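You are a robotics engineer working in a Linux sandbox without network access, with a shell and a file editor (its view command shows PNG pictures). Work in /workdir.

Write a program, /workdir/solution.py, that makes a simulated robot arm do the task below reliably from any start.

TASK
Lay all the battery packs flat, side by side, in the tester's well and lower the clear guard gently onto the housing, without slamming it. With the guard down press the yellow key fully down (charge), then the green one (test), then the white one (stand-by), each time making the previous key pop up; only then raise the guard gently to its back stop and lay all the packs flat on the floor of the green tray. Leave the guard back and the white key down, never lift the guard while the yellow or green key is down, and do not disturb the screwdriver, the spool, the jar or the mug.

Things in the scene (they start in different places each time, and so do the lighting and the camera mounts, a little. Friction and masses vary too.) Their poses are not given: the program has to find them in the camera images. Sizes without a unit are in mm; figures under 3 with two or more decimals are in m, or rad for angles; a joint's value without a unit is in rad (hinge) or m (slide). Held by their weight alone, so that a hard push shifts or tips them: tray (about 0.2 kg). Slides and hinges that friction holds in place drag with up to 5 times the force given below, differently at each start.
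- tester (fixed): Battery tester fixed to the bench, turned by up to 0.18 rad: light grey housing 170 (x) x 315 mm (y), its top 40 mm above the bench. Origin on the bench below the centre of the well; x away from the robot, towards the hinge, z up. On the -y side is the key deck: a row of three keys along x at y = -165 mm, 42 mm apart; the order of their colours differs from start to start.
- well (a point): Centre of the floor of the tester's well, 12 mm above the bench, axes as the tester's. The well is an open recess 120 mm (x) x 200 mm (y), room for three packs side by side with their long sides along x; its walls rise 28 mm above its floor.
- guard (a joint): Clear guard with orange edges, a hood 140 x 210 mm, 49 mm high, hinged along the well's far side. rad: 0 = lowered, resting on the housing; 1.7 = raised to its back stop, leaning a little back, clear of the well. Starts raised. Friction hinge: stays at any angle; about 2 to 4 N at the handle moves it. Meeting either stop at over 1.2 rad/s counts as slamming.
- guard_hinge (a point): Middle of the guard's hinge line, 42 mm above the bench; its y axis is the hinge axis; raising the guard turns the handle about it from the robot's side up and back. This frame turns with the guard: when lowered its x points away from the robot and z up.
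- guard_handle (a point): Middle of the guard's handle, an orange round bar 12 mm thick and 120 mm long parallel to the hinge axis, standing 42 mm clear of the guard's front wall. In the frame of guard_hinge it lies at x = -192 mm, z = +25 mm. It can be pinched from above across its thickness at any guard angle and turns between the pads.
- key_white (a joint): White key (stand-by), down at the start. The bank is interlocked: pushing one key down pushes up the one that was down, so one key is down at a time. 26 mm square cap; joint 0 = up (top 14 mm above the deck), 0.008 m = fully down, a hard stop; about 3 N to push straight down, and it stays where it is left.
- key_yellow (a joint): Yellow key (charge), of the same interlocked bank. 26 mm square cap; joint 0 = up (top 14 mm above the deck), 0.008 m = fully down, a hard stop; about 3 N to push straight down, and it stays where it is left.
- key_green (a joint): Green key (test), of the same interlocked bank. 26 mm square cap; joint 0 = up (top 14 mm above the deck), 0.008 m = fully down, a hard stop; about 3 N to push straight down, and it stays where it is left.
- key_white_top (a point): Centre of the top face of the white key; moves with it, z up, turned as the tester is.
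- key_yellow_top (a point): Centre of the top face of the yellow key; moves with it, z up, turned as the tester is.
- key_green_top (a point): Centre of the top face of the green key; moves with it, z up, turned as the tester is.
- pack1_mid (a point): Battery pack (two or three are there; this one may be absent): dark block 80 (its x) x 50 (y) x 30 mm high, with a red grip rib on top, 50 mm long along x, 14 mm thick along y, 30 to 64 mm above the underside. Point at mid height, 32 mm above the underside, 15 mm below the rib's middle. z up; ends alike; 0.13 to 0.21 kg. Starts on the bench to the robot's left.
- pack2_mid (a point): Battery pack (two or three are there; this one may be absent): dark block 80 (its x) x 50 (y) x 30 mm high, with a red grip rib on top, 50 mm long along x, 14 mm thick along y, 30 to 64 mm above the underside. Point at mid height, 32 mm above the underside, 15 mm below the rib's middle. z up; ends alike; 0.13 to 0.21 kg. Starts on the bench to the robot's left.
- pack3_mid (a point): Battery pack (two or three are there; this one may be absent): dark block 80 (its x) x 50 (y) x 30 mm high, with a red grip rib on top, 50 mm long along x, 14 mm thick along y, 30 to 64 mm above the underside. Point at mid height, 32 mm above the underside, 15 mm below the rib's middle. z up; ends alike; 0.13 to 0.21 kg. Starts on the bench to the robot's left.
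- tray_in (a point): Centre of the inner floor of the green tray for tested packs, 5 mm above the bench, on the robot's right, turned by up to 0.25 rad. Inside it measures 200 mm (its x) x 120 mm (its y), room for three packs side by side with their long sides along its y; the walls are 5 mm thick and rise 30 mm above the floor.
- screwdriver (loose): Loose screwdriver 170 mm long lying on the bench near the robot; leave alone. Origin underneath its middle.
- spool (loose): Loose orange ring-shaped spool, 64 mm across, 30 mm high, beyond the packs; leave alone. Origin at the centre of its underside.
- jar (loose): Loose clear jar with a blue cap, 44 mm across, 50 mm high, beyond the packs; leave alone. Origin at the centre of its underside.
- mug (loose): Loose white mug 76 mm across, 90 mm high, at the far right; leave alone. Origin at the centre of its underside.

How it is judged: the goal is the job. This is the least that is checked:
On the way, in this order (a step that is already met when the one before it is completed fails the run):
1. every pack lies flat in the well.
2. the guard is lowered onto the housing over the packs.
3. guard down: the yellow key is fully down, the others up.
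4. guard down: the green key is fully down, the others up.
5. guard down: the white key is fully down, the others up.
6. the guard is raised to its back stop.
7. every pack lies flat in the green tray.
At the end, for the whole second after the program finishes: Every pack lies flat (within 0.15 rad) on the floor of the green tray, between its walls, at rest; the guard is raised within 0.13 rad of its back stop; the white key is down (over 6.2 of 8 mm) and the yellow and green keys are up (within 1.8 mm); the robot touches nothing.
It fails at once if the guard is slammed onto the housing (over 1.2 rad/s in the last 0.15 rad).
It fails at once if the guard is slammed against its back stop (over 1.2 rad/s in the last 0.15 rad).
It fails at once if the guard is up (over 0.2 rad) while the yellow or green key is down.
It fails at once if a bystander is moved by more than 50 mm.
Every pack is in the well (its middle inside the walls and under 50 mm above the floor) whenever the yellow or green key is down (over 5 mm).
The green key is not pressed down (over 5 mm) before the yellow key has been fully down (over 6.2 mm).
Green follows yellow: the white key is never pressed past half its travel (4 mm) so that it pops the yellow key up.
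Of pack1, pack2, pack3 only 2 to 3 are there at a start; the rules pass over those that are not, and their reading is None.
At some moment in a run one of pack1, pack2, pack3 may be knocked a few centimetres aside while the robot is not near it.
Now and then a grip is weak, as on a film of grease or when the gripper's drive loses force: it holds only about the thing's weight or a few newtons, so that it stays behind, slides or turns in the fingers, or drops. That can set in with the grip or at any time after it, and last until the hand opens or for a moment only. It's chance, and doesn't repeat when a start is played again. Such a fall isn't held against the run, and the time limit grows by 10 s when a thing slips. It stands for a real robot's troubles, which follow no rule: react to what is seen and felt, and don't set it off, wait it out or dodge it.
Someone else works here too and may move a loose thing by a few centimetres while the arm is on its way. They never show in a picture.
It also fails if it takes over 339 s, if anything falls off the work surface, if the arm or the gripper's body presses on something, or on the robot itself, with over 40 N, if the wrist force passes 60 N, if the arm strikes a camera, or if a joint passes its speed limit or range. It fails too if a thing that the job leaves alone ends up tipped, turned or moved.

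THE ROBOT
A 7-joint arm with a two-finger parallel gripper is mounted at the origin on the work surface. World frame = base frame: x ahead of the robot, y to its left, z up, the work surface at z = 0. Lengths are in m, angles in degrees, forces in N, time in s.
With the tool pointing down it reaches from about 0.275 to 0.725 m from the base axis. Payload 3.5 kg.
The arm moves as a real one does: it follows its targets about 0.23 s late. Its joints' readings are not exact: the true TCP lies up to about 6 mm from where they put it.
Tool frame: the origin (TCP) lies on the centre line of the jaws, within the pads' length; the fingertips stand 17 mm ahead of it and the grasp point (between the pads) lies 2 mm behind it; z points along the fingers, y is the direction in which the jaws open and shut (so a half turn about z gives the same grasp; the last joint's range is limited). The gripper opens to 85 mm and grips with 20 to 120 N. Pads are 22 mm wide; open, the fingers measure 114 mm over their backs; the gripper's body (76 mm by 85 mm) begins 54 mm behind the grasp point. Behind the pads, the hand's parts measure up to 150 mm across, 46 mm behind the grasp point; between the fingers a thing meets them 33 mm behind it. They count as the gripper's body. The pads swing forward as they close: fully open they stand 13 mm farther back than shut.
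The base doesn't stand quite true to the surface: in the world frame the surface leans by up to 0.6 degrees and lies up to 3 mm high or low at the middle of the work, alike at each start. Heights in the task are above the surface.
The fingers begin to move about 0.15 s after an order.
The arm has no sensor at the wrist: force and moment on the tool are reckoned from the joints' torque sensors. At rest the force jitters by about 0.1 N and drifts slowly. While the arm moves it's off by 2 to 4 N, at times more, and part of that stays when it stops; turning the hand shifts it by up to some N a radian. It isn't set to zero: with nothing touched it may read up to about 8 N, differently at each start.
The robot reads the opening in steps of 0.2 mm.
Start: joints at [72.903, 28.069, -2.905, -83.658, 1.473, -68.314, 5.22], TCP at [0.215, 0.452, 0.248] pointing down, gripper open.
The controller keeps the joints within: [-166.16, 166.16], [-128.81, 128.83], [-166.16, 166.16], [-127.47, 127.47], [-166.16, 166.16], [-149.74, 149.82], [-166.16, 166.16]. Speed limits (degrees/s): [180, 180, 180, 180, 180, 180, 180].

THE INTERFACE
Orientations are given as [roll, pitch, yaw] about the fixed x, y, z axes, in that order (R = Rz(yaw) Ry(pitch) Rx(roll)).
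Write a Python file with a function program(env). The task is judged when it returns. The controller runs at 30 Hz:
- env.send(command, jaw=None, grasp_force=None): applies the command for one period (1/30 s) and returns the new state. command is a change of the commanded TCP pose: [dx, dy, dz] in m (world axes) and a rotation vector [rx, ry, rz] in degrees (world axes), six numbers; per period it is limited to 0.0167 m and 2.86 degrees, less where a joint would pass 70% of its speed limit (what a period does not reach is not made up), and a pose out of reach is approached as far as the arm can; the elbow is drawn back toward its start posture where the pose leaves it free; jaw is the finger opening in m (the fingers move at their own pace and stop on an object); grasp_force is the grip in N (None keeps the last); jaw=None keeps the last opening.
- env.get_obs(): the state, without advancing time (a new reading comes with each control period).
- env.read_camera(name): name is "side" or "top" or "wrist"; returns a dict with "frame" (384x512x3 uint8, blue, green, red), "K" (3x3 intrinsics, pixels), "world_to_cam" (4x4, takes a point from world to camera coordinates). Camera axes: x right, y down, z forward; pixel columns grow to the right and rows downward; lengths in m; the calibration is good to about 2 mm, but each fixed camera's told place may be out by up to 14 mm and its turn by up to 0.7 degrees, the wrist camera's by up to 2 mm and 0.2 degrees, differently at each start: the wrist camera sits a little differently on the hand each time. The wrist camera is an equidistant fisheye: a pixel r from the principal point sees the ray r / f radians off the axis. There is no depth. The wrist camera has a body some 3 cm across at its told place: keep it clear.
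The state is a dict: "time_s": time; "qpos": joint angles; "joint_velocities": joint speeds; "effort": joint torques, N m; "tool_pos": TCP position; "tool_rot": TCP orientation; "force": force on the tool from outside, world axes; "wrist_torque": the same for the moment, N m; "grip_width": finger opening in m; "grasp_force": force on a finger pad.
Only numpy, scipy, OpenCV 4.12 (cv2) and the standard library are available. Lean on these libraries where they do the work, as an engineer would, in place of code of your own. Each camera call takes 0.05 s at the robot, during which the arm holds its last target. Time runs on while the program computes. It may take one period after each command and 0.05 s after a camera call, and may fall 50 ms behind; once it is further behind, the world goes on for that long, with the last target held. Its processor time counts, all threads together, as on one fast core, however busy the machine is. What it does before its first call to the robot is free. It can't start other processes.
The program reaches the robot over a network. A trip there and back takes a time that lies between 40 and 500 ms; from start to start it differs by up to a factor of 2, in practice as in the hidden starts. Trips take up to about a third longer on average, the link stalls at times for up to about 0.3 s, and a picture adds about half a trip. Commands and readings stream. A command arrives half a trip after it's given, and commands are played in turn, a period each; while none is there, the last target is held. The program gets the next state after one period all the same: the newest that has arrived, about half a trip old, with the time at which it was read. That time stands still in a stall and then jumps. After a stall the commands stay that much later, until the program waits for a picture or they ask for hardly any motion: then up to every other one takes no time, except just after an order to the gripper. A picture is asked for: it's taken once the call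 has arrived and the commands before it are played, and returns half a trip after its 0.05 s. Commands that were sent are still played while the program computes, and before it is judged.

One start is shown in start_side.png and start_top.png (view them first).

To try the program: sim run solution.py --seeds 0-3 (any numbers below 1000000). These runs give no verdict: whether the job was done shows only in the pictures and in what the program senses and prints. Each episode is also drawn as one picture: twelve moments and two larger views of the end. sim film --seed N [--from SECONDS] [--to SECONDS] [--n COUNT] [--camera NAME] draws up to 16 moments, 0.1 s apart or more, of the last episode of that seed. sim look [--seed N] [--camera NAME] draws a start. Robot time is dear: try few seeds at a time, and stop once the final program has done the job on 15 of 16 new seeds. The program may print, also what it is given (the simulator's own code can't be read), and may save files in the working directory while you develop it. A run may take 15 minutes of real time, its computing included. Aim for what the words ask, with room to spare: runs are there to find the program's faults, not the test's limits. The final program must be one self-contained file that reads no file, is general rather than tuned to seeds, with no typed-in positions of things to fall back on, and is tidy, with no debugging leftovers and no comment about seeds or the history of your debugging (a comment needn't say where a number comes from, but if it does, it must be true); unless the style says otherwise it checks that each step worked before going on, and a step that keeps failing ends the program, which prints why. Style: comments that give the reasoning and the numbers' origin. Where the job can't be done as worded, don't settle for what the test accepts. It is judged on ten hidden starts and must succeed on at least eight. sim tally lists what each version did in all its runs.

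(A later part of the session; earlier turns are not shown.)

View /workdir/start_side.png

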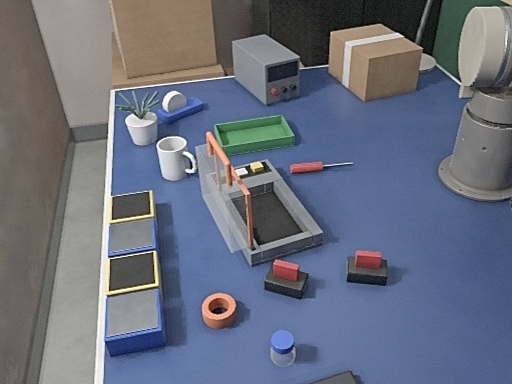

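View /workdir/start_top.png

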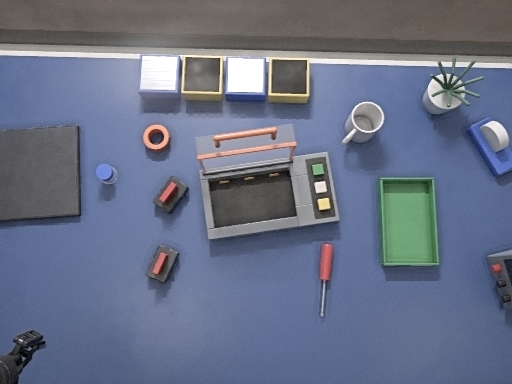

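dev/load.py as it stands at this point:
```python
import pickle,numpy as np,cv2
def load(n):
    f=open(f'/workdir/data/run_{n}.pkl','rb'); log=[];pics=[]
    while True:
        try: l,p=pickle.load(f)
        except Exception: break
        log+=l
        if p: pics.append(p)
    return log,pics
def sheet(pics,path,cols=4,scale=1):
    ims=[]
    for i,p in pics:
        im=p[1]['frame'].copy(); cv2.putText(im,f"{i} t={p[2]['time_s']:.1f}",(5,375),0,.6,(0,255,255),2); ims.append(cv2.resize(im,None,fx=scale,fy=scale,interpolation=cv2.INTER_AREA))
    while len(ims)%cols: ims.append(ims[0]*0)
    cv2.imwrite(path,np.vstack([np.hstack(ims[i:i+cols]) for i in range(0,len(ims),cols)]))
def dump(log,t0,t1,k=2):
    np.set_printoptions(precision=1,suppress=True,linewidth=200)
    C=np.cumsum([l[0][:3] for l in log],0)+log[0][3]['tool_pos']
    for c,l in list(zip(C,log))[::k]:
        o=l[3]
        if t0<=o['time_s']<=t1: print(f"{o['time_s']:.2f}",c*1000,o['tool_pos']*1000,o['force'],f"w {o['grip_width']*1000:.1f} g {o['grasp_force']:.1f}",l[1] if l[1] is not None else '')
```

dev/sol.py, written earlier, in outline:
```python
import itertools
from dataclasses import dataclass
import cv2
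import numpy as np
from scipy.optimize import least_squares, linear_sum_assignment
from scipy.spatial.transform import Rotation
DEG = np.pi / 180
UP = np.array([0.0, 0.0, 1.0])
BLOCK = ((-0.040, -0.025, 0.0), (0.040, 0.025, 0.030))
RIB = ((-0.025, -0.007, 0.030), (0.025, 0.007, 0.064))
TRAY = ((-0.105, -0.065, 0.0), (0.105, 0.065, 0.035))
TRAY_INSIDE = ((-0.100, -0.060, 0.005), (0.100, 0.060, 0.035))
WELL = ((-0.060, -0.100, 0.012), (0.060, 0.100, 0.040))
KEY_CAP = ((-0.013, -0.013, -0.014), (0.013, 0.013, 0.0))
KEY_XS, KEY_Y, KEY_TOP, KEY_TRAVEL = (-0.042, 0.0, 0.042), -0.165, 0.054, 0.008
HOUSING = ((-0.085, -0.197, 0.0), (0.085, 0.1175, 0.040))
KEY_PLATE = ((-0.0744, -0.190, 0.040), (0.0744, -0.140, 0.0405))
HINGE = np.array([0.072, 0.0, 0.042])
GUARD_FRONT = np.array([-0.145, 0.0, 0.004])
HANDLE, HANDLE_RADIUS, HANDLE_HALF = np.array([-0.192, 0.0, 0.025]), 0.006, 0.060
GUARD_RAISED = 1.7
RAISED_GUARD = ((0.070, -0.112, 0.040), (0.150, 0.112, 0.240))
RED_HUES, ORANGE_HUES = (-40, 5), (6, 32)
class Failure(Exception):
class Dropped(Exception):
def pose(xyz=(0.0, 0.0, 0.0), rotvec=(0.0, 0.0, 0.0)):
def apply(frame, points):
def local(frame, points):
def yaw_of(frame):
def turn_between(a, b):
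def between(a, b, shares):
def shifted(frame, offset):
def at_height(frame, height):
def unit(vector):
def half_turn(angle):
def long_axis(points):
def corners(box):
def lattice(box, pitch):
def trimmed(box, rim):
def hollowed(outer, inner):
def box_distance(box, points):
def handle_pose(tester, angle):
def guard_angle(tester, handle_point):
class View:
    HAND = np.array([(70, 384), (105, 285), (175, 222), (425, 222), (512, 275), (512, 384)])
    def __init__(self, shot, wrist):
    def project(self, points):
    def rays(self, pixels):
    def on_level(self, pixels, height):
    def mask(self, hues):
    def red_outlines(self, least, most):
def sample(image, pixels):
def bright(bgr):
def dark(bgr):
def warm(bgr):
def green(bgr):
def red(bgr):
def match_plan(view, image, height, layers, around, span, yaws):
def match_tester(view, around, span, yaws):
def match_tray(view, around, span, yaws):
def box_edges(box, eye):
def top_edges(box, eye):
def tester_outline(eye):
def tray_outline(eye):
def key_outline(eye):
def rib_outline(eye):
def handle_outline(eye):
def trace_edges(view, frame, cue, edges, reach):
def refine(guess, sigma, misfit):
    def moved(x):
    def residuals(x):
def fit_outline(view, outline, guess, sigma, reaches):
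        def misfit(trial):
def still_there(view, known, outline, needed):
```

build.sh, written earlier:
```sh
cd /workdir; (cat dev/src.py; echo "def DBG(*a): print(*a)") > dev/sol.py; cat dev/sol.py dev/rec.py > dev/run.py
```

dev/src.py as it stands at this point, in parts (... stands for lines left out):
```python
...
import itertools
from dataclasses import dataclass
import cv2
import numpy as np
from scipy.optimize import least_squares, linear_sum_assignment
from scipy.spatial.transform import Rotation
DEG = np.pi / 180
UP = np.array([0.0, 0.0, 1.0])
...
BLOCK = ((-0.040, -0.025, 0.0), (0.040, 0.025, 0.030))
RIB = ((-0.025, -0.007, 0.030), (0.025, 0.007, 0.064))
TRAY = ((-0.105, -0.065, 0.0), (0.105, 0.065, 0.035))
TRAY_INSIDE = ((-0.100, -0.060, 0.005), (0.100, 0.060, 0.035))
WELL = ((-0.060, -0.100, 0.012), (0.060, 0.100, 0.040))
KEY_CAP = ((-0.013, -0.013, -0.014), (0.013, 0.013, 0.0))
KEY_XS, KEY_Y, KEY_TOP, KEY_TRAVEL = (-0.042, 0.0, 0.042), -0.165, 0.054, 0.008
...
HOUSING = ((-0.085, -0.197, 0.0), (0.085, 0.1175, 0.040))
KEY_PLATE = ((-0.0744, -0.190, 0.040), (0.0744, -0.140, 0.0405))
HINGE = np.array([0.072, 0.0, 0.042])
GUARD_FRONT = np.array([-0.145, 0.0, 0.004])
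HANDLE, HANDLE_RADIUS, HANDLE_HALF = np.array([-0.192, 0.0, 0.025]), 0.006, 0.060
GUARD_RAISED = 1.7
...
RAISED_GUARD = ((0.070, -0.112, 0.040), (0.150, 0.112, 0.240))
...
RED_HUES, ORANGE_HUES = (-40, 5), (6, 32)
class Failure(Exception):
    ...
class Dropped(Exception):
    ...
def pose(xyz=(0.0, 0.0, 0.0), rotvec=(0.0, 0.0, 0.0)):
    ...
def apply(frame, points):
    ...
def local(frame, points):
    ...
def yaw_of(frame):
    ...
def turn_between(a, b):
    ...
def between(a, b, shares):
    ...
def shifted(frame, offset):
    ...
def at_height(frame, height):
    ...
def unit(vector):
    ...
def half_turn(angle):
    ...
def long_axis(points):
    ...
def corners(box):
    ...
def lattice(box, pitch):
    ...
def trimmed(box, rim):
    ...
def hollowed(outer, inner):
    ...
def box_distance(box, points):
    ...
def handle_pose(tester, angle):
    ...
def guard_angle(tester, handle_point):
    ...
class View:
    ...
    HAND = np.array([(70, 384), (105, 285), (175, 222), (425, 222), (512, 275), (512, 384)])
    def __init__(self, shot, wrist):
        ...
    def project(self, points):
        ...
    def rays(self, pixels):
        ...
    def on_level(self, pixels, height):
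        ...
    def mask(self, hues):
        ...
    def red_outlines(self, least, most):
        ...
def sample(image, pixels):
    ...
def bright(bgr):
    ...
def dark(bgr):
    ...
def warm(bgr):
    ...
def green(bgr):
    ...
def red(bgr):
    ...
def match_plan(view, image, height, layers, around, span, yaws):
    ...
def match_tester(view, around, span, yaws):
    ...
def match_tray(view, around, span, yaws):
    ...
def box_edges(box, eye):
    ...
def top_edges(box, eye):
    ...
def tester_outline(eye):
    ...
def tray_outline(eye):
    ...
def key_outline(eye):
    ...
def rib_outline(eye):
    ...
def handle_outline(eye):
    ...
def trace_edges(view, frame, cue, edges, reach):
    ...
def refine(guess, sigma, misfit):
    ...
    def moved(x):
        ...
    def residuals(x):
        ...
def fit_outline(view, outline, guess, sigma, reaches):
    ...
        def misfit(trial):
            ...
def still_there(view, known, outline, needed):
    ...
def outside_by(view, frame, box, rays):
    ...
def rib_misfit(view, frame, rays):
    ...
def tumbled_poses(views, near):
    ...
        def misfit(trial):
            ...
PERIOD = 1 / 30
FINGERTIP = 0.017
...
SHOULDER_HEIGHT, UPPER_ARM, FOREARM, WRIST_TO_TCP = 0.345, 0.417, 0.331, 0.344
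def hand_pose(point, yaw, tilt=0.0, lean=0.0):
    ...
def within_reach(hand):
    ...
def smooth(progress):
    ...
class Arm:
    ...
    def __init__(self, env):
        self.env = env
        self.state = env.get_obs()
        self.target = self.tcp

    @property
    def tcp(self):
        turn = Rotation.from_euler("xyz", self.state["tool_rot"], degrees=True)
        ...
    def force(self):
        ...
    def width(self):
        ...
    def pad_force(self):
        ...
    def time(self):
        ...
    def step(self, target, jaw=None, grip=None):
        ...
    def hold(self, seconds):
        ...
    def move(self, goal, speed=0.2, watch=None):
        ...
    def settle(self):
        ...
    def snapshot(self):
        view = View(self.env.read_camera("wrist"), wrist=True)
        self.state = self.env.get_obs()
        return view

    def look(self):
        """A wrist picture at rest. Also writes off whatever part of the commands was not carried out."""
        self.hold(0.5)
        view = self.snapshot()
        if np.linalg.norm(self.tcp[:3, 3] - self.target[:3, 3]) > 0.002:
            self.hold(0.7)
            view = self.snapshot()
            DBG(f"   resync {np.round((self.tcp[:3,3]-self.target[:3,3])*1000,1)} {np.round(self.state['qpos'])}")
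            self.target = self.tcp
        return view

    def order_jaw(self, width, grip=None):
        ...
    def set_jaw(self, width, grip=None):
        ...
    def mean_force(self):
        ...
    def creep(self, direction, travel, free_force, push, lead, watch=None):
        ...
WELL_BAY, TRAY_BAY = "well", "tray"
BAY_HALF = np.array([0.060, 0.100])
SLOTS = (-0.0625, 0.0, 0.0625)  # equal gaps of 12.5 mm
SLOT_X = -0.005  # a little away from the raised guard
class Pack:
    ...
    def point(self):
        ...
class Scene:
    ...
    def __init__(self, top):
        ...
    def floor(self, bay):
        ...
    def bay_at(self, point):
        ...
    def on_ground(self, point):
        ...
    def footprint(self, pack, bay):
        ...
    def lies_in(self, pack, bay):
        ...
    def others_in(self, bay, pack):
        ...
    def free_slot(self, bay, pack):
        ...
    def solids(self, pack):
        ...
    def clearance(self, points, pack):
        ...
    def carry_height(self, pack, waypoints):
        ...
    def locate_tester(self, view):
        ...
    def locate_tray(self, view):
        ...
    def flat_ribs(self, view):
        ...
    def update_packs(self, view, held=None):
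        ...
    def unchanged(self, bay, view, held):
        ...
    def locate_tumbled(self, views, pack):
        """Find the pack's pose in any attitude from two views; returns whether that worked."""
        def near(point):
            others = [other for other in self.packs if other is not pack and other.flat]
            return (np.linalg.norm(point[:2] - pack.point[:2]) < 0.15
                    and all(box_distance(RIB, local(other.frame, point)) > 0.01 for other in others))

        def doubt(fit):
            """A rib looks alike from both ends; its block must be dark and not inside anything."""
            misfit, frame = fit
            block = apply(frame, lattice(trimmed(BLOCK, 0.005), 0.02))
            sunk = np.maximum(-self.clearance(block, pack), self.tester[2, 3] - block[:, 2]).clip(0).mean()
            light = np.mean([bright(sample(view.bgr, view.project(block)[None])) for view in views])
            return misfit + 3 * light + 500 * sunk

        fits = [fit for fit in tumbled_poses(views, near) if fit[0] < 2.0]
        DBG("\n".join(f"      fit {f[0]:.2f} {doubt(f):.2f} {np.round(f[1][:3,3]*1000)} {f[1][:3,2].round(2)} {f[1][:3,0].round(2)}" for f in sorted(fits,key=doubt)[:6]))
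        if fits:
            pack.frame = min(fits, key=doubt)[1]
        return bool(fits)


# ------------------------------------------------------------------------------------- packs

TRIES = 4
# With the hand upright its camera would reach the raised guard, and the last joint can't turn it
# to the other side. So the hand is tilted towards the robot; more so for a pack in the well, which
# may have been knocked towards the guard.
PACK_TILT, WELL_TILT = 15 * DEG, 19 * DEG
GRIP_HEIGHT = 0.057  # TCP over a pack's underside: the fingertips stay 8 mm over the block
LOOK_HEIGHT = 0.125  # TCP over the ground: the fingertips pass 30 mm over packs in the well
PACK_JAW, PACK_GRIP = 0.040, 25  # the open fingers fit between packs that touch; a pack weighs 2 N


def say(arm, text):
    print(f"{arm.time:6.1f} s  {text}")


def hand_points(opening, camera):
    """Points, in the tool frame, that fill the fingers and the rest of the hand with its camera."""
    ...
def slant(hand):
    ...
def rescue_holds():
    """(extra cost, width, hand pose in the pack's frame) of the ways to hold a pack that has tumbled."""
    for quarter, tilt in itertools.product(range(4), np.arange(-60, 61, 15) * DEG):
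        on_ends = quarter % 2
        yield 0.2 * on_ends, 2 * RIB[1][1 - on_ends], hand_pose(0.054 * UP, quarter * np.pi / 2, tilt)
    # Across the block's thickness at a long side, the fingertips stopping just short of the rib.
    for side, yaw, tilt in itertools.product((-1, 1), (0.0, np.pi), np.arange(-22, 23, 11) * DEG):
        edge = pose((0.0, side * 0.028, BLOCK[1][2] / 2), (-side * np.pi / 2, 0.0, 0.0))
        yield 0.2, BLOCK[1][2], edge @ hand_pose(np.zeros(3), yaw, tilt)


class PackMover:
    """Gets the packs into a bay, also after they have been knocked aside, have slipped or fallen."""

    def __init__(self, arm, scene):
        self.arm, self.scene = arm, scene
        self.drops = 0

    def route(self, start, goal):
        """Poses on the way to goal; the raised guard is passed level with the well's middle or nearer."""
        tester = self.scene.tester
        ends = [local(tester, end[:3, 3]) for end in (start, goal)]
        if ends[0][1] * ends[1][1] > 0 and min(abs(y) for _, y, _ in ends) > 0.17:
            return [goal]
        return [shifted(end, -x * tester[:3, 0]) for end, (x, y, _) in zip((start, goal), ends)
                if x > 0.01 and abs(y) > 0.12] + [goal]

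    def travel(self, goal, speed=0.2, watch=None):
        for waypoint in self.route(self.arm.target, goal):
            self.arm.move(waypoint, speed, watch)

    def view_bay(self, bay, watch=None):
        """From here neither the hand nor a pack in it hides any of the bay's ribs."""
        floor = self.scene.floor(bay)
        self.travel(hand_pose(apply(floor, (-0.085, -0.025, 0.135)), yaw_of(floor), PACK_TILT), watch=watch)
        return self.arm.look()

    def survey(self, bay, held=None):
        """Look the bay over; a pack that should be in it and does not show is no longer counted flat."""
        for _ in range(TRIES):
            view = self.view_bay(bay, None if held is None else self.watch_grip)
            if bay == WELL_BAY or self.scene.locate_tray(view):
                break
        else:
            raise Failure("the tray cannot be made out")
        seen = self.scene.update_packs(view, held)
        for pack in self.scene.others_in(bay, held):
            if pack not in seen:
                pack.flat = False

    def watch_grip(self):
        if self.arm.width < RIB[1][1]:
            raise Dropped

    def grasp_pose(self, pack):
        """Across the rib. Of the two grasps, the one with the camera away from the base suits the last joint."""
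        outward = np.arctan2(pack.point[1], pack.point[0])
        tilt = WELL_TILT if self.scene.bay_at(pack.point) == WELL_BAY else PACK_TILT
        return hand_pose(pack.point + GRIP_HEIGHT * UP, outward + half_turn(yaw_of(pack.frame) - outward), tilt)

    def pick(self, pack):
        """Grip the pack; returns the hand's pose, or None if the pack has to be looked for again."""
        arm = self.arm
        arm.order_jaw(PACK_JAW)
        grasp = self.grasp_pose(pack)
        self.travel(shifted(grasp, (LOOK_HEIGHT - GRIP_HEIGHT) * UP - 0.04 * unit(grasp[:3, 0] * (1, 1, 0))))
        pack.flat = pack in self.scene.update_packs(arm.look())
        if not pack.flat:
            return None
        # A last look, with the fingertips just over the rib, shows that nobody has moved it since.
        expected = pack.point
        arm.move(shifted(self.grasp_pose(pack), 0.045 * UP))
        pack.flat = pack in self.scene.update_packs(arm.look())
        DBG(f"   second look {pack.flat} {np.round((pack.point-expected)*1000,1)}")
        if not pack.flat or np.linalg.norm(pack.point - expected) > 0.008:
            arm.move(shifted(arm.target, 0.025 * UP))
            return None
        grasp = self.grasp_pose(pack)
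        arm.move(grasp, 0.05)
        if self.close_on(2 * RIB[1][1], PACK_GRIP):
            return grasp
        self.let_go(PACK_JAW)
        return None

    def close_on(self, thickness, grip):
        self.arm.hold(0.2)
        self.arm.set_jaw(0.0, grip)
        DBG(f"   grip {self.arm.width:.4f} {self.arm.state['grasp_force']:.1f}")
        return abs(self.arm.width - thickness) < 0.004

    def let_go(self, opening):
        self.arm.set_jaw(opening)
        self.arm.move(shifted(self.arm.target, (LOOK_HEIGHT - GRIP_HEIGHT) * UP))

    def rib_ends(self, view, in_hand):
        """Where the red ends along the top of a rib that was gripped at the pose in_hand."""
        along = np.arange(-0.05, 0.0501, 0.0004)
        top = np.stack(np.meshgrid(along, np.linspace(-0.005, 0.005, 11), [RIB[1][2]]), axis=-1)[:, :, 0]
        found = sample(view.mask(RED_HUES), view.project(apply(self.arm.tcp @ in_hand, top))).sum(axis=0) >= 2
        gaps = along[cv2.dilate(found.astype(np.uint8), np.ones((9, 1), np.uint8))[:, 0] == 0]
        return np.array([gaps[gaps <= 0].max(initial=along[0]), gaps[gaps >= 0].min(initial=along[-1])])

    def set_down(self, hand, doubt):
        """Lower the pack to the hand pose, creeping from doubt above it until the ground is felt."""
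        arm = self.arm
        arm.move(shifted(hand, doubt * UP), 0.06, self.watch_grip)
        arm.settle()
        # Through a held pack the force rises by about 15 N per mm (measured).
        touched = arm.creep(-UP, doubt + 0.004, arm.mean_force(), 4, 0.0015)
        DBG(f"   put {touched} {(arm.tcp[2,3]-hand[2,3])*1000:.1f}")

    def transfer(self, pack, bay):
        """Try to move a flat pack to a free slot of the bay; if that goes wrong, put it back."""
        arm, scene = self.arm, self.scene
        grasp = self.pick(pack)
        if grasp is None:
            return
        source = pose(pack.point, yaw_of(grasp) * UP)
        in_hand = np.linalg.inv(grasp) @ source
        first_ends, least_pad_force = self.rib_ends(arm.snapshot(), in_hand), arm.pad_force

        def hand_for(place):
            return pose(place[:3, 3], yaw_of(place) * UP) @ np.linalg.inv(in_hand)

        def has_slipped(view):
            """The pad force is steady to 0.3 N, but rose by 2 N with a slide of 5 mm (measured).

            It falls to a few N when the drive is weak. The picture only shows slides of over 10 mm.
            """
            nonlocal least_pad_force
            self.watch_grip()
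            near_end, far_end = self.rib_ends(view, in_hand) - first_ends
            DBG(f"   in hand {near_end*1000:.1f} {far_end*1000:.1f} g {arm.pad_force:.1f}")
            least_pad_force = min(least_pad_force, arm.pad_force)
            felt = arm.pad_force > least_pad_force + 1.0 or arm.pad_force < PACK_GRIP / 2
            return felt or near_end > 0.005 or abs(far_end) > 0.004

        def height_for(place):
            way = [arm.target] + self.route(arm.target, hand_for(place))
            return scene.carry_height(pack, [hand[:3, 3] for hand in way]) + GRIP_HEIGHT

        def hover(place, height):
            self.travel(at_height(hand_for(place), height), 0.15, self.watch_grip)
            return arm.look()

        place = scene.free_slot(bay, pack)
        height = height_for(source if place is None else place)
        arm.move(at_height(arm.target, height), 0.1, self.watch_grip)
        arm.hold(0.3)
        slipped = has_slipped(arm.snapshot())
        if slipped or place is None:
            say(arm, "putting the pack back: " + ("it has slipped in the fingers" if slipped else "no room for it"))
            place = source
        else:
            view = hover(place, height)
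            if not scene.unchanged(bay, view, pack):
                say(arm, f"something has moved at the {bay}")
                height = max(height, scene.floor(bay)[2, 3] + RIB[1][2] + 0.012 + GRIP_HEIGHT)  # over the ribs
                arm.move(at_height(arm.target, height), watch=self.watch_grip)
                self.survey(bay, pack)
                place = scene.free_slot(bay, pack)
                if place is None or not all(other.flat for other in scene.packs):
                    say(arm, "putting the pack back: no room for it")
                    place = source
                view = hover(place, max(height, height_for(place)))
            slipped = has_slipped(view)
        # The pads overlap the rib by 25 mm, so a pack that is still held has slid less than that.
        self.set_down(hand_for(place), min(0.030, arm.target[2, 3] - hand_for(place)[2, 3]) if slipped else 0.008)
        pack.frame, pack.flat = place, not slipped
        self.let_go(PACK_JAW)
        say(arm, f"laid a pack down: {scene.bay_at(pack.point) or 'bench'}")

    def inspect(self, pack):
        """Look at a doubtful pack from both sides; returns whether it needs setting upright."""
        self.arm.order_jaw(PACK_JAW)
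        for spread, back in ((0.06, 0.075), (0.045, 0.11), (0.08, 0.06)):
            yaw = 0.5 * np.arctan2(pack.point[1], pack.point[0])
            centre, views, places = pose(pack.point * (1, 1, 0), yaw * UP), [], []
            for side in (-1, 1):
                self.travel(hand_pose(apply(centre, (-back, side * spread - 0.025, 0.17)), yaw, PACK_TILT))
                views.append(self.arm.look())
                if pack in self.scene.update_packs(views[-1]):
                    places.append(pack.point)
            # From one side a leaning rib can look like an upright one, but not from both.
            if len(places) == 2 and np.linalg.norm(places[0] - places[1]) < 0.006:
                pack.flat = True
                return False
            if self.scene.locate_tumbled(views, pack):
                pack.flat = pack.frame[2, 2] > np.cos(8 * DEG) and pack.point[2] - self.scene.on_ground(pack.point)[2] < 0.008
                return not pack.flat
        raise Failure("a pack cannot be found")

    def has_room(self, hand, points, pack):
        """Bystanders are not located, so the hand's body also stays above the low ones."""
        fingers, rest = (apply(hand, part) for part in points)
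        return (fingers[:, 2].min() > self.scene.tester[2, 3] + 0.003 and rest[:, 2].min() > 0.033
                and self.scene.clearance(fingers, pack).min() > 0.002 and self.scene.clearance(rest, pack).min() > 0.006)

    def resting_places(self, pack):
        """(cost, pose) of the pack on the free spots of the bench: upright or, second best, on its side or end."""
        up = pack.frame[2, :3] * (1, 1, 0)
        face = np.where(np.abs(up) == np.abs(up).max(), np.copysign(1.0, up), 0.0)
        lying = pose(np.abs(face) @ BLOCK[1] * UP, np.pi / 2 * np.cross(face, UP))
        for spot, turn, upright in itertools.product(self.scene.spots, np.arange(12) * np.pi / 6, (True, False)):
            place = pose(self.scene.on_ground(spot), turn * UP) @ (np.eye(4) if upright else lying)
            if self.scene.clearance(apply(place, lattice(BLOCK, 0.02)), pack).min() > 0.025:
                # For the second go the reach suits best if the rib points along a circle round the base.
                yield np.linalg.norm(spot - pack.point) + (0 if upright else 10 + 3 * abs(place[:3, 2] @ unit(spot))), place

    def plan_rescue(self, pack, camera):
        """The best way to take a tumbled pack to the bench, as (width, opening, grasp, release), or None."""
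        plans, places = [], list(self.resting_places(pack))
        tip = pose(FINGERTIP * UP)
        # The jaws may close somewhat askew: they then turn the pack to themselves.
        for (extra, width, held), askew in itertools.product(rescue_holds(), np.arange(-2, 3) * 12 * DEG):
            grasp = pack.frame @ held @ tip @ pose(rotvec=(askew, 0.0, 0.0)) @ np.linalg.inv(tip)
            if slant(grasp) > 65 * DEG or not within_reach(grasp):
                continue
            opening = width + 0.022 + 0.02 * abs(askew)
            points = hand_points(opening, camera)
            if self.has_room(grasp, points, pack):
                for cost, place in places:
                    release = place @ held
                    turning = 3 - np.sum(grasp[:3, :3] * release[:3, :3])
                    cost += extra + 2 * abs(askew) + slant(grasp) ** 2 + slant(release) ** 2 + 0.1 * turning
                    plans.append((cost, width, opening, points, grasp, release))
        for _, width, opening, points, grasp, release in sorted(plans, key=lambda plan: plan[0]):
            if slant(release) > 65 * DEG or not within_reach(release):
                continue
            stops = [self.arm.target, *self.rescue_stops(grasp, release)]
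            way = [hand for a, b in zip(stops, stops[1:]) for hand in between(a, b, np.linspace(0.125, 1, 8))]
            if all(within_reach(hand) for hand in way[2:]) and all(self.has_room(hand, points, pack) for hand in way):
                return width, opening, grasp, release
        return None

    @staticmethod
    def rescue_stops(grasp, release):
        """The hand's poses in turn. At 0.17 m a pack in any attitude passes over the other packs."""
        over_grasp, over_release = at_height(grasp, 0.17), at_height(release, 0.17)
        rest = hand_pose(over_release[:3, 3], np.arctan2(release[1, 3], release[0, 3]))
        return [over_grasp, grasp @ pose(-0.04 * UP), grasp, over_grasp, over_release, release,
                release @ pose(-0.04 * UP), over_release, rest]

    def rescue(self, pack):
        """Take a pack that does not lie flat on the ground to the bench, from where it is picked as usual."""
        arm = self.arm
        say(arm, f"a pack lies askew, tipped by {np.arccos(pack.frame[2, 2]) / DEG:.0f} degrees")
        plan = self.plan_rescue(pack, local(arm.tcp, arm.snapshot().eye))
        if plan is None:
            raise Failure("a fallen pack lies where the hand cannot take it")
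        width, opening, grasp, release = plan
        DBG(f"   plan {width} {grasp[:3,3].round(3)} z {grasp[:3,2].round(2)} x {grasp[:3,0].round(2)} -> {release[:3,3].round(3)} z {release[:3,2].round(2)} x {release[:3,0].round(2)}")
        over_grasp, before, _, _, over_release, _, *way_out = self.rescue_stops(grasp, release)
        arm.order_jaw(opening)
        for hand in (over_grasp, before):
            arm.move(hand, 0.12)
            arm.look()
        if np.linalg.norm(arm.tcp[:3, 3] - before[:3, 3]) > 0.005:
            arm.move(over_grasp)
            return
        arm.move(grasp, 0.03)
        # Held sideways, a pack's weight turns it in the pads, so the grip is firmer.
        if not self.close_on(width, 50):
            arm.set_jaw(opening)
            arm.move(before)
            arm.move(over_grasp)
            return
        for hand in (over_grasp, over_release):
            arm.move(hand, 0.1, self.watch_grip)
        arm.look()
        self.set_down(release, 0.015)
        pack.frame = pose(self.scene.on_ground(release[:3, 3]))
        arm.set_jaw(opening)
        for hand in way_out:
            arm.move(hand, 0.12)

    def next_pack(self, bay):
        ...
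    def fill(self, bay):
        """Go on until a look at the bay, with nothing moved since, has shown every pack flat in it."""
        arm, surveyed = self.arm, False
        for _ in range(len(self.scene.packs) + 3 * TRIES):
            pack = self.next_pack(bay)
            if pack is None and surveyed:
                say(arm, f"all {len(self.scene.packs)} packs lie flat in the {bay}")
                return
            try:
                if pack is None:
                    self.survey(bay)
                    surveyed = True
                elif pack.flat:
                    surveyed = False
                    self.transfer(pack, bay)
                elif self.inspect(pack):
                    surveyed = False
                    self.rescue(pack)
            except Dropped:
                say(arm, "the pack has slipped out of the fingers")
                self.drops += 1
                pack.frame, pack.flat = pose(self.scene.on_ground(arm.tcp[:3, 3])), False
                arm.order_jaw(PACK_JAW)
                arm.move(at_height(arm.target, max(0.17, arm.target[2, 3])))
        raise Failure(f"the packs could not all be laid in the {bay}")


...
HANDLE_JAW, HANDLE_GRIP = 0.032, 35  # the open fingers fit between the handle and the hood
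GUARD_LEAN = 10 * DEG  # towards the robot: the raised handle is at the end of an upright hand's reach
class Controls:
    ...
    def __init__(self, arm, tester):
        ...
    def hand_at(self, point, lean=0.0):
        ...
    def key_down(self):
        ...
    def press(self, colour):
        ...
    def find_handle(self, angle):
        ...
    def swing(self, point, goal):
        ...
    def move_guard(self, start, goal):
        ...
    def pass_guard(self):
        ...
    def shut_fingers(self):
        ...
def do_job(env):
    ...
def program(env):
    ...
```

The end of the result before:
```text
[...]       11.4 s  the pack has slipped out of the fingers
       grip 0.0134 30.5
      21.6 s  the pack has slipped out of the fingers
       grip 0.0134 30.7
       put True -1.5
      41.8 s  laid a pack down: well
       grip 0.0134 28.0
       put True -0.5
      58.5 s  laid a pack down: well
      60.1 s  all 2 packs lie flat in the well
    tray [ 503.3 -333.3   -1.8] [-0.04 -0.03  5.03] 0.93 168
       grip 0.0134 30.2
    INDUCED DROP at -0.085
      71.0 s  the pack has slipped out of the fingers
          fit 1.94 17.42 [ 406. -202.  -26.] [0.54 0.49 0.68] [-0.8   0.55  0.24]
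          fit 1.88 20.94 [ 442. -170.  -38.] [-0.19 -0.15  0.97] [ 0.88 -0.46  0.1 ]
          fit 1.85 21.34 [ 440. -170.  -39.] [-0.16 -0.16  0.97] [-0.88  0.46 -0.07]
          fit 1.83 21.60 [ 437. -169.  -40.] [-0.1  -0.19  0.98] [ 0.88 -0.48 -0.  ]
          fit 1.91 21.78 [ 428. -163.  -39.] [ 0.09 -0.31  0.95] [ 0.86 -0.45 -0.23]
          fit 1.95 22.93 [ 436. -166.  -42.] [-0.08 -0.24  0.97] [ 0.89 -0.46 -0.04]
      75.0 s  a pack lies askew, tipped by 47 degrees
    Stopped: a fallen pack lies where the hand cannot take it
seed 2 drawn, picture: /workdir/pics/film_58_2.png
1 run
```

```bash
cd /workdir; cat > dev/t5.py <<'E'
import sys,time; sys.path.insert(0,'/workdir/dev')
from load import *
from sol import *
np.set_printoptions(precision=2,suppress=True,linewidth=200)
for run in [63503,99447,81885]:
  log,pics=load(run)
  s=Scene(View(pics[0][1],False)); s.locate_tester(View(pics[2][1],True))
  a=Arm.__new__(Arm); m=PackMover(a,s); cam=np.array([.083,-.025,-.125])
  for p in s.packs[1:]: p.frame=s.tester@pose((0,0,.012))
  for spot in s.spots:
    out=''
    az=np.arctan2(spot[1],spot[0])
    for rel in np.arange(0,360,30):
        T=pose(spot+(0,0,.025),(az+rel*DEG+np.pi/2)*UP)@pose(rotvec=(np.pi/2,0,0)); s.packs[0].frame=T
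        yaw=.5*az; a.target=hand_pose(apply(pose(T[:3,3]*(1,1,0),yaw*UP),(-.075,.035,.17)),yaw,PACK_TILT)
        p=m.plan_rescue(s.packs[0],cam)
        out+=f' {rel}:'+('None' if p is None else ('U%d/%d'%(round(slant(p[2])/DEG),round(slant(p[3])/DEG)) if p[0]==.05 and slant(p[2])+slant(p[3])>70*DEG else '-'))
    print(spot,out)
E
python3 dev/t5.py; python3 - <<'E'
import sys; sys.path.insert(0,'/workdir/dev')
from load import *
log,pics=load(63503)
sheet(list(enumerate(pics))[-4:],'/workdir/data/m.png',4,0.95)
dump(log,9.6,11.5,3); print(); dump(log,19.6,21.8,3)
E
```

View /workdir/data/m.png

```text
tester [579.2  38.4  -0.9] [-0.08 -0.13 -6.74] 0.66 358
[0.43 0.24 0.  ]  0:- 30:U30/60 60:U30/60 90:U30/60 120:- 150:- 180:- 210:- 240:U30/60 270:U30/60 300:U30/60 330:U30/60
[0.59 0.24 0.  ]  0:- 30:- 60:- 90:U30/60 120:U45/45 150:- 180:- 210:- 240:- 270:- 300:- 330:-
tester [563.4  16.9  -0.2] [-0.03  0.16  1.18] 0.70 321
[0.41 0.26 0.  ]  0:- 30:U30/60 60:U30/60 90:- 120:- 150:- 180:- 210:- 240:U30/60 270:U30/60 300:U30/60 330:U30/60
[0.58 0.23 0.  ]  0:- 30:- 60:- 90:U45/45 120:U45/45 150:- 180:- 210:- 240:- 270:- 300:- 330:-
tester [588.9  44.   -0.6] [ 0.03 -0.15 -0.82] 0.69 420
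[0.42 0.28 0.  ]  0:- 30:- 60:U30/60 90:- 120:- 150:- 180:- 210:- 240:U30/60 270:U30/60 300:U30/60 330:-
[0.44 0.41 0.  ]  0:- 30:- 60:- 90:U45/45 120:- 150:- 180:- 210:U30/60 240:U30/60 270:U45/45 300:- 330:-
[0.54 0.29 0.  ]  0:- 30:- 60:- 90:U45/45 120:U45/45 150:- 180:- 210:- 240:U30/60 270:- 300:- 330:-
9.60 [598.2 228.2  51.5] [599.3 228.8  55.5] [-1.6 -3.5 -4.6] w 16.8 g 0.0 
9.62 [598.2 228.2  51.5] [599.3 228.8  55.5] [-2.1 -4.2 -2.7] w 14.3 g 3.1 
9.80 [598.2 228.2  51.5] [599.5 228.   55.6] [-1.6 -2.  -1.7] w 13.6 g 27.7 
9.88 [598.2 228.2  51.5] [599.3 227.9  55.4] [-1.1 -2.4 -3.6] w 13.8 g 12.0 
10.35 [598.2 228.2  55.6] [599.5 228.4  55.5] [-1.7 -3.4 -6.1] w 13.9 g 4.9 
10.45 [598.2 228.2  66. ] [599.6 228.5  55.6] [-1.6 -3.5 -6.1] w 13.9 g 4.9 
10.53 [598.2 228.2  79.4] [599.5 228.4  55.6] [-1.  -3.4 -6. ] w 13.9 g 4.9 
10.64 [598.2 228.2  92.9] [598.  227.8  57. ] [-0.5 -3.2 -7.9] w 13.9 g 4.7 
10.75 [598.2 228.2 103.2] [598.4 228.   66.6] [-0.3 -3.4 -7.6] w 13.9 g 3.4 
10.84 [598.2 228.2 107.4] [599.4 228.5  78.6] [-1.5 -4.1 -7. ] w 13.8 g 4.9 
10.93 [598.2 228.2 107.4] [599.9 228.9  90.8] [-0.6 -3.6 -7.5] w 3.2 g 0.0 
11.05 [598.2 228.2 107.4] [600.4 228.9 102.7] [-0.6 -2.9 -6. ] w 0.0 g 0.0 
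11.14 [598.2 228.2 107.4] [600.1 228.8 107.7] [-0.8 -2.2 -5.7] w 0.0 g 0.0 
11.47 [598.2 228.2 109.4] [599.3 228.3 110.7] [-1.1 -2.8 -5.3] w 0.0 g 0.0 

19.62 [597.7 227.6  51.5] [599.  227.8  56.1] [-1.4 -1.8 -4.7] w 40.0 g 0.0 
19.72 [597.7 227.6  51.5] [598.8 227.9  55.6] [-1.  -2.2 -5. ] w 36.5 g 0.0 
19.82 [597.7 227.6  51.5] [598.5 227.8  55.3] [-0.8 -1.9 -5.2] w 21.7 g 0.0 
19.91 [597.7 227.6  51.5] [598.6 227.1  55.2] [-0.6 -1.2 -5. ] w 13.4 g 30.8 
20.00 [597.7 227.6  51.5] [598.5 227.1  55.2] [ 0.  -1.5 -4.9] w 13.4 g 30.7 
20.46 [597.7 227.6  52. ] [599.1 227.9  55.5] [-1.1 -2.  -7.3] w 13.8 g 12.3 
20.57 [597.7 227.6  58.5] [599.1 227.9  55.6] [-0.9 -2.1 -7.5] w 13.8 g 12.3 
20.64 [597.7 227.6  70.2] [599.  227.9  55.6] [-0.9 -2.1 -7.4] w 13.8 g 12.3 
20.77 [597.7 227.6  84.1] [598.3 227.5  55.7] [-0.5 -2.1 -7.6] w 13.8 g 12.3 
20.87 [597.7 227.6  96.8] [597.5 227.2  58.4] [-0.8 -2.8 -8.9] w 13.8 g 11.1 
20.96 [597.7 227.6 105.4] [597.9 227.4  66.3] [-1.2 -1.7 -8.1] w 13.8 g 8.5 
21.07 [597.7 227.6 107.4] [598.9 227.9  81. ] [-0.7 -0.7 -8. ] w 12.9 g 11.6 
21.16 [597.7 227.6 107.4] [599.5 228.2  91.9] [-1.6 -3.1 -6.2] w 1.0 g 0.0 
21.27 [597.7 227.6 107.4] [599.8 228.3 103.3] [-1.4 -1.9 -5.7] w 0.0 g 0.0 
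21.60 [597.7 227.6 107.4] [598.6 227.7 110.3] [-0.4 -2.2 -6.6] w 0.0 g 0.0 0.04
21.71 [597.7 227.6 111.7] [598.8 227.7 110.8] [-0.3 -2.2 -6.3] w 0.0 g 0.0
```

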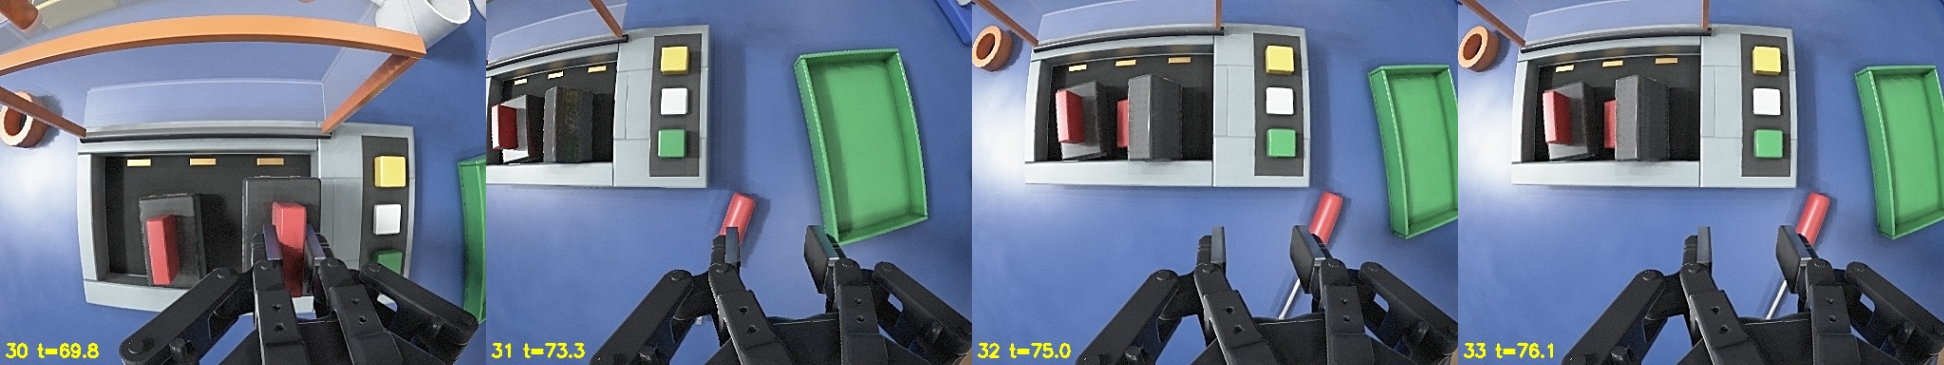

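```bash
cd /workdir; python3 - <<'E'
s=open('dev/src.py').read()
def rep(a,b):
    global s
    assert s.count(a)==1,(s.count(a),a); s=s.replace(a,b)
a=s.index("        def doubt(fit):"); b=s.index("# ------------------------------------------------------------------------------------- packs")
s=s[:a]+'''        # A rib looks alike from its top and its root, so the block decides: it is dark, and it
        # is not inside anything. True fits are good to 1 pixel, the screwdriver's to 2 at best.
        fits = []
        for misfit, frame in tumbled_poses(views, near):
            block = apply(frame, lattice(trimmed(BLOCK, 0.005), 0.02))
            sunk = np.maximum(-self.clearance(block, pack), self.tester[2, 3] - block[:, 2]).clip(0).mean()
            light = np.mean([bright(sample(view.bgr, view.project(block)[None])) for view in views])
            if misfit < 1.5 and sunk < 0.002:
                fits.append((misfit + 3 * light + 500 * sunk, frame))
        DBG("\\n".join(f"      fit {f[0]:.2f} {np.round(f[1][:3,3]*1000)} {f[1][:3,2].round(2)} {f[1][:3,0].round(2)}" for f in sorted(fits,key=lambda f:f[0])[:2]))
        if fits:
            pack.frame = min(fits, key=lambda fit: fit[0])[1]
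        return bool(fits)


'''+s[b:]
a=s.index("    def inspect("); b=s.index("    def has_room(")
s=s[:a]+'''    def inspect(self, pack):
        """Look at a doubtful pack from several sides; returns whether it has to be rescued."""
        scene, views, flat_at = self.scene, [], []
        self.arm.order_jaw(PACK_JAW)
        centre = pose(pack.point * (1, 1, 0), 0.5 * np.arctan2(pack.point[1], pack.point[0]) * UP)
        # The later, flatter views see under a block that overhangs its rib. The camera is 25 mm to the left.
        for back, side in ((0.075, -0.06), (0.075, 0.06), (0.075, 0.14), (0.075, -0.14), (0.12, 0.0)):
            self.travel(hand_pose(apply(centre, (-back, side - 0.025, RESCUE_HEIGHT)), yaw_of(centre), PACK_TILT))
            view = self.arm.look()
            # From one side a leaning rib can look like an upright one, but not from two.
            if pack in scene.update_packs(view):
                pack.flat = any(np.linalg.norm(pack.point - point) < 0.006 for point in flat_at)
                flat_at.append(pack.point)
                if pack.flat:
                    return False
            if any(scene.locate_tumbled((earlier, view), pack) for earlier in reversed(views)):
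                pack.flat = pack.frame[2, 2] > np.cos(8 * DEG) and pack.point[2] - scene.on_ground(pack.point)[2] < 0.008
                return not pack.flat
            views.append(view)
        raise Failure("a pack cannot be found")

'''+s[b:]
a=s.index("    def resting_places("); b=s.index("    def rescue(self")
s=s[:a]+'''    def resting_places(self, pack, upright):
        """Poses of the pack on the free spots of the bench: upright, or else on its side or end."""
        up = pack.frame[2, :3] * (1, 1, 0)
        face = np.where(np.abs(up) == np.abs(up).max(), np.copysign(1.0, up), 0.0)
        attitude = np.eye(4) if upright else pose(np.abs(face) @ BLOCK[1] * UP, np.pi / 2 * np.cross(face, UP))
        for spot, turn in itertools.product(self.scene.spots, np.arange(12) * np.pi / 6):
            place = pose(self.scene.on_ground(spot), turn * UP) @ attitude
            as_now = np.linalg.norm(place[:3, 3] - pack.point) < 0.04 and place[:3, 2] @ pack.frame[:3, 2] > 0.95
            if (upright or not as_now) and self.scene.clearance(apply(place, lattice(BLOCK, 0.02)), pack).min() > 0.025:
                yield place

    def plan_rescue(self, pack, frame, start, places):
        """The best way, from the hand pose start, to take the pack from frame to one of the places.

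        Returns (width, opening, grasp, release), or None.
        """
        plans, tip = [], pose(FINGERTIP * UP)
        # The jaws may close somewhat askew: they then turn the pack to themselves.
        for (extra, width, held), askew in itertools.product(rescue_holds(), np.arange(-2, 3) * 12 * DEG):
            grasp = frame @ held @ tip @ pose(rotvec=(askew, 0.0, 0.0)) @ np.linalg.inv(tip)
            if slant(grasp) > 65 * DEG or not within_reach(grasp):
                continue
            opening = width + 0.022 + 0.02 * abs(askew)
            points = hand_points(opening, self.arm.camera_in_hand)
            if self.has_room(grasp, points, pack):
                for release in (place @ held for place in places):
                    turning, way = 3 - np.sum(grasp[:3, :3] * release[:3, :3]), np.linalg.norm(release[:3, 3] - grasp[:3, 3])
                    cost = extra + 2 * abs(askew) + slant(grasp) ** 2 + slant(release) ** 2 + 0.1 * turning + way
                    plans.append((cost, width, opening, points, grasp, release))
        for _, width, opening, points, grasp, release in sorted(plans, key=lambda plan: plan[0]):
            if slant(release) > 65 * DEG or not within_reach(release):
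                continue
            stops = [start, *rescue_stops(grasp, release)]
            way = [hand for a, b in zip(stops, stops[1:]) for hand in between(a, b, np.linspace(0.125, 1, 8))]
            if all(within_reach(hand) for hand in way[2:]) and all(self.has_room(hand, points, pack) for hand in way):
                return width, opening, grasp, release
        return None

    def choose_rescue(self, pack):
        """Upright in one go if the hand can manage that; else first to a place from which it can."""
        uprights = list(self.resting_places(pack, True))
        plan = self.plan_rescue(pack, pack.frame, self.arm.target, uprights)
        # Righting turns the hand about its jaws, which the reach allows best across the way to the base.
        for place in sorted(self.resting_places(pack, False), key=lambda place: abs(place[:3, 2] @ unit(place[:3, 3]))):
            if plan is None and self.plan_rescue(pack, place, rescue_stops(place, place)[-1], uprights):
                plan = self.plan_rescue(pack, pack.frame, self.arm.target, [place])
        if plan is None:
            raise Failure("a fallen pack lies where the hand cannot take it")
        return plan

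'''+s[b:]
rep('''        plan = self.plan_rescue(pack, local(arm.tcp, arm.snapshot().eye))
        if plan is None:
            raise Failure("a fallen pack lies where the hand cannot take it")
        width, opening, grasp, release = plan
''','''        width, opening, grasp, release = self.choose_rescue(pack)
''')
rep("*way_out = self.rescue_stops(","*way_out = rescue_stops(")
rep('''class PackMover:''','''def rescue_stops(grasp, release):
    """The hand's poses in a rescue, in turn; at the last it is upright again."""
    over_grasp, over_release = at_height(grasp, RESCUE_HEIGHT), at_height(release, RESCUE_HEIGHT)
    upright = hand_pose(over_release[:3, 3], np.arctan2(release[1, 3], release[0, 3]))
    return [over_grasp, grasp @ pose(-0.04 * UP), grasp, over_grasp, over_release, release,
            release @ pose(-0.04 * UP), over_release, upright]


class PackMover:''')
rep("PACK_JAW, PACK_GRIP =","RESCUE_HEIGHT = 0.17  # of the TCP: a pack held in any attitude passes over the other packs\nPACK_JAW, PACK_GRIP =")
rep('''        self.state = self.env.get_obs()
        return view
''','''        self.state = self.env.get_obs()
        self.camera_in_hand = local(self.tcp, view.eye)
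        return view
''')
rep('''        self.target = self.tcp

    @property
    def tcp''','''        self.target = self.tcp
        self.camera_in_hand = None  # known from the first wrist picture

    @property
    def tcp''')
rep('''        if self.arm.width < RIB[1][1]:
            raise Dropped
''','''        if self.arm.pad_force > 1:
            self.last_held_at = self.arm.tcp[:3, 3]
        if self.arm.width < RIB[1][1]:
            raise Dropped
''')
rep('''        self.drops = 0

''','''        self.drops = 0
        self.last_held_at = None

''')
rep("pose(self.scene.on_ground(arm.tcp[:3, 3])), False","pose(self.scene.on_ground(self.last_held_at)), False")
rep("max(0.17, arm.target[2, 3])","max(RESCUE_HEIGHT, arm.target[2, 3])")
rep('''        self.arm.hold(0.2)
        self.arm.set_jaw(0.0, grip)
''','''        self.arm.hold(0.2)
        self.arm.set_jaw(0.0, grip)
        self.last_held_at = self.arm.tcp[:3, 3]
''')
rep('''        first_ends, least_pad_force = self.rib_ends(arm.snapshot(), in_hand), arm.pad_force
''','''        first_ends, least_pad_force = self.rib_ends(arm.snapshot(), in_hand), arm.pad_force
        if arm.pad_force < WEAK_GRIP:
            say(arm, "the grip is weak: taking hold afresh")
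            self.let_go(PACK_JAW)
            return
''')
rep("arm.pad_force < PACK_GRIP / 2","arm.pad_force < WEAK_GRIP")
rep("# the open fingers fit between packs that touch; a pack weighs 2 N\n","# the open fingers fit between packs that touch; a pack weighs 2 N\nWEAK_GRIP = 18  # a sound grip reads 24 N or more (measured)\n")
open('dev/src.py','w').write(s)
E
sh dev/build.sh; sed -i 's/p=m.plan_rescue(s.packs\[0\],cam)/a.camera_in_hand=cam\n    try: p=m.choose_rescue(s.packs[0])\n    except Failure: p=None/' dev/t4.py; python3 dev/t4.py | head -23
```

```text
tester [579.2  38.4  -0.9] [-0.08 -0.13 -6.74] 0.66 358
114 well, neighbour    3.5 (0.03, np.float64(0.06), 20, 22, array([0.59, 0.26, 0.05]))
114 well from +y       1.5 (0.03, np.float64(0.06), 20, 22, array([0.42, 0.25, 0.05]))
90 well                11.6 None
lean well              0.6 (0.05, np.float64(0.076), 22, 15, array([0.59, 0.24, 0.05]))
lean well +y           0.6 (0.05, np.float64(0.076), 22, 15, array([0.59, 0.24, 0.05]))
lean outside           0.5 (0.05, np.float64(0.072), 20, 30, array([0.59, 0.24, 0.05]))
side outside           1.1 (0.03, np.float64(0.056), 16, 11, array([0.44, 0.23, 0.05]))
114 outside            1.1 (0.03, np.float64(0.052), 26, 11, array([0.44, 0.23, 0.05]))
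114 beyond keys        2.0 (0.03, np.float64(0.06), 20, 22, array([0.42, 0.25, 0.05]))
90 beyond keys         1.7 (0.03, np.float64(0.052), 22, 22, array([0.42, 0.25, 0.05]))
on end                 0.3 (0.014, np.float64(0.036), 30, 60, array([0.59, 0.24, 0.05]))
on keys                0.7 (0.014, np.float64(0.036), 8, 0, array([0.59, 0.24, 0.05]))
tray wall              0.7 (0.014, np.float64(0.036), 7, 15, array([0.43, 0.24, 0.05]))
tray on end            23.6 None
bench side 0.0         1.3 (0.05, np.float64(0.072), 30, 60, array([0.59, 0.24, 0.05]))
bench side 0.8         1.3 (0.05, np.float64(0.072), 30, 60, array([0.59, 0.24, 0.05]))
bench side 1.6         3.0 (0.03, np.float64(0.052), 0, 0, array([0.42, 0.25, 0.05]))
bench side 2.4000000000000004 3.1 (0.03, np.float64(0.052), 0, 0, array([0.42, 0.25, 0.05]))
bench side 3.2         1.0 (0.05, np.float64(0.072), 30, 60, array([0.59, 0.24, 0.05]))
bench side 4.0         3.3 (0.03, np.float64(0.052), 0, 0, array([0.42, 0.25, 0.05]))
bench side 4.800000000000001 2.2 (0.03, np.float64(0.052), 0, 0, array([0.42, 0.25, 0.05]))
bench side 5.6000000000000005 2.4 (0.03, np.float64(0.052), 0, 0, array([0.42, 0.25, 0.05]))
```

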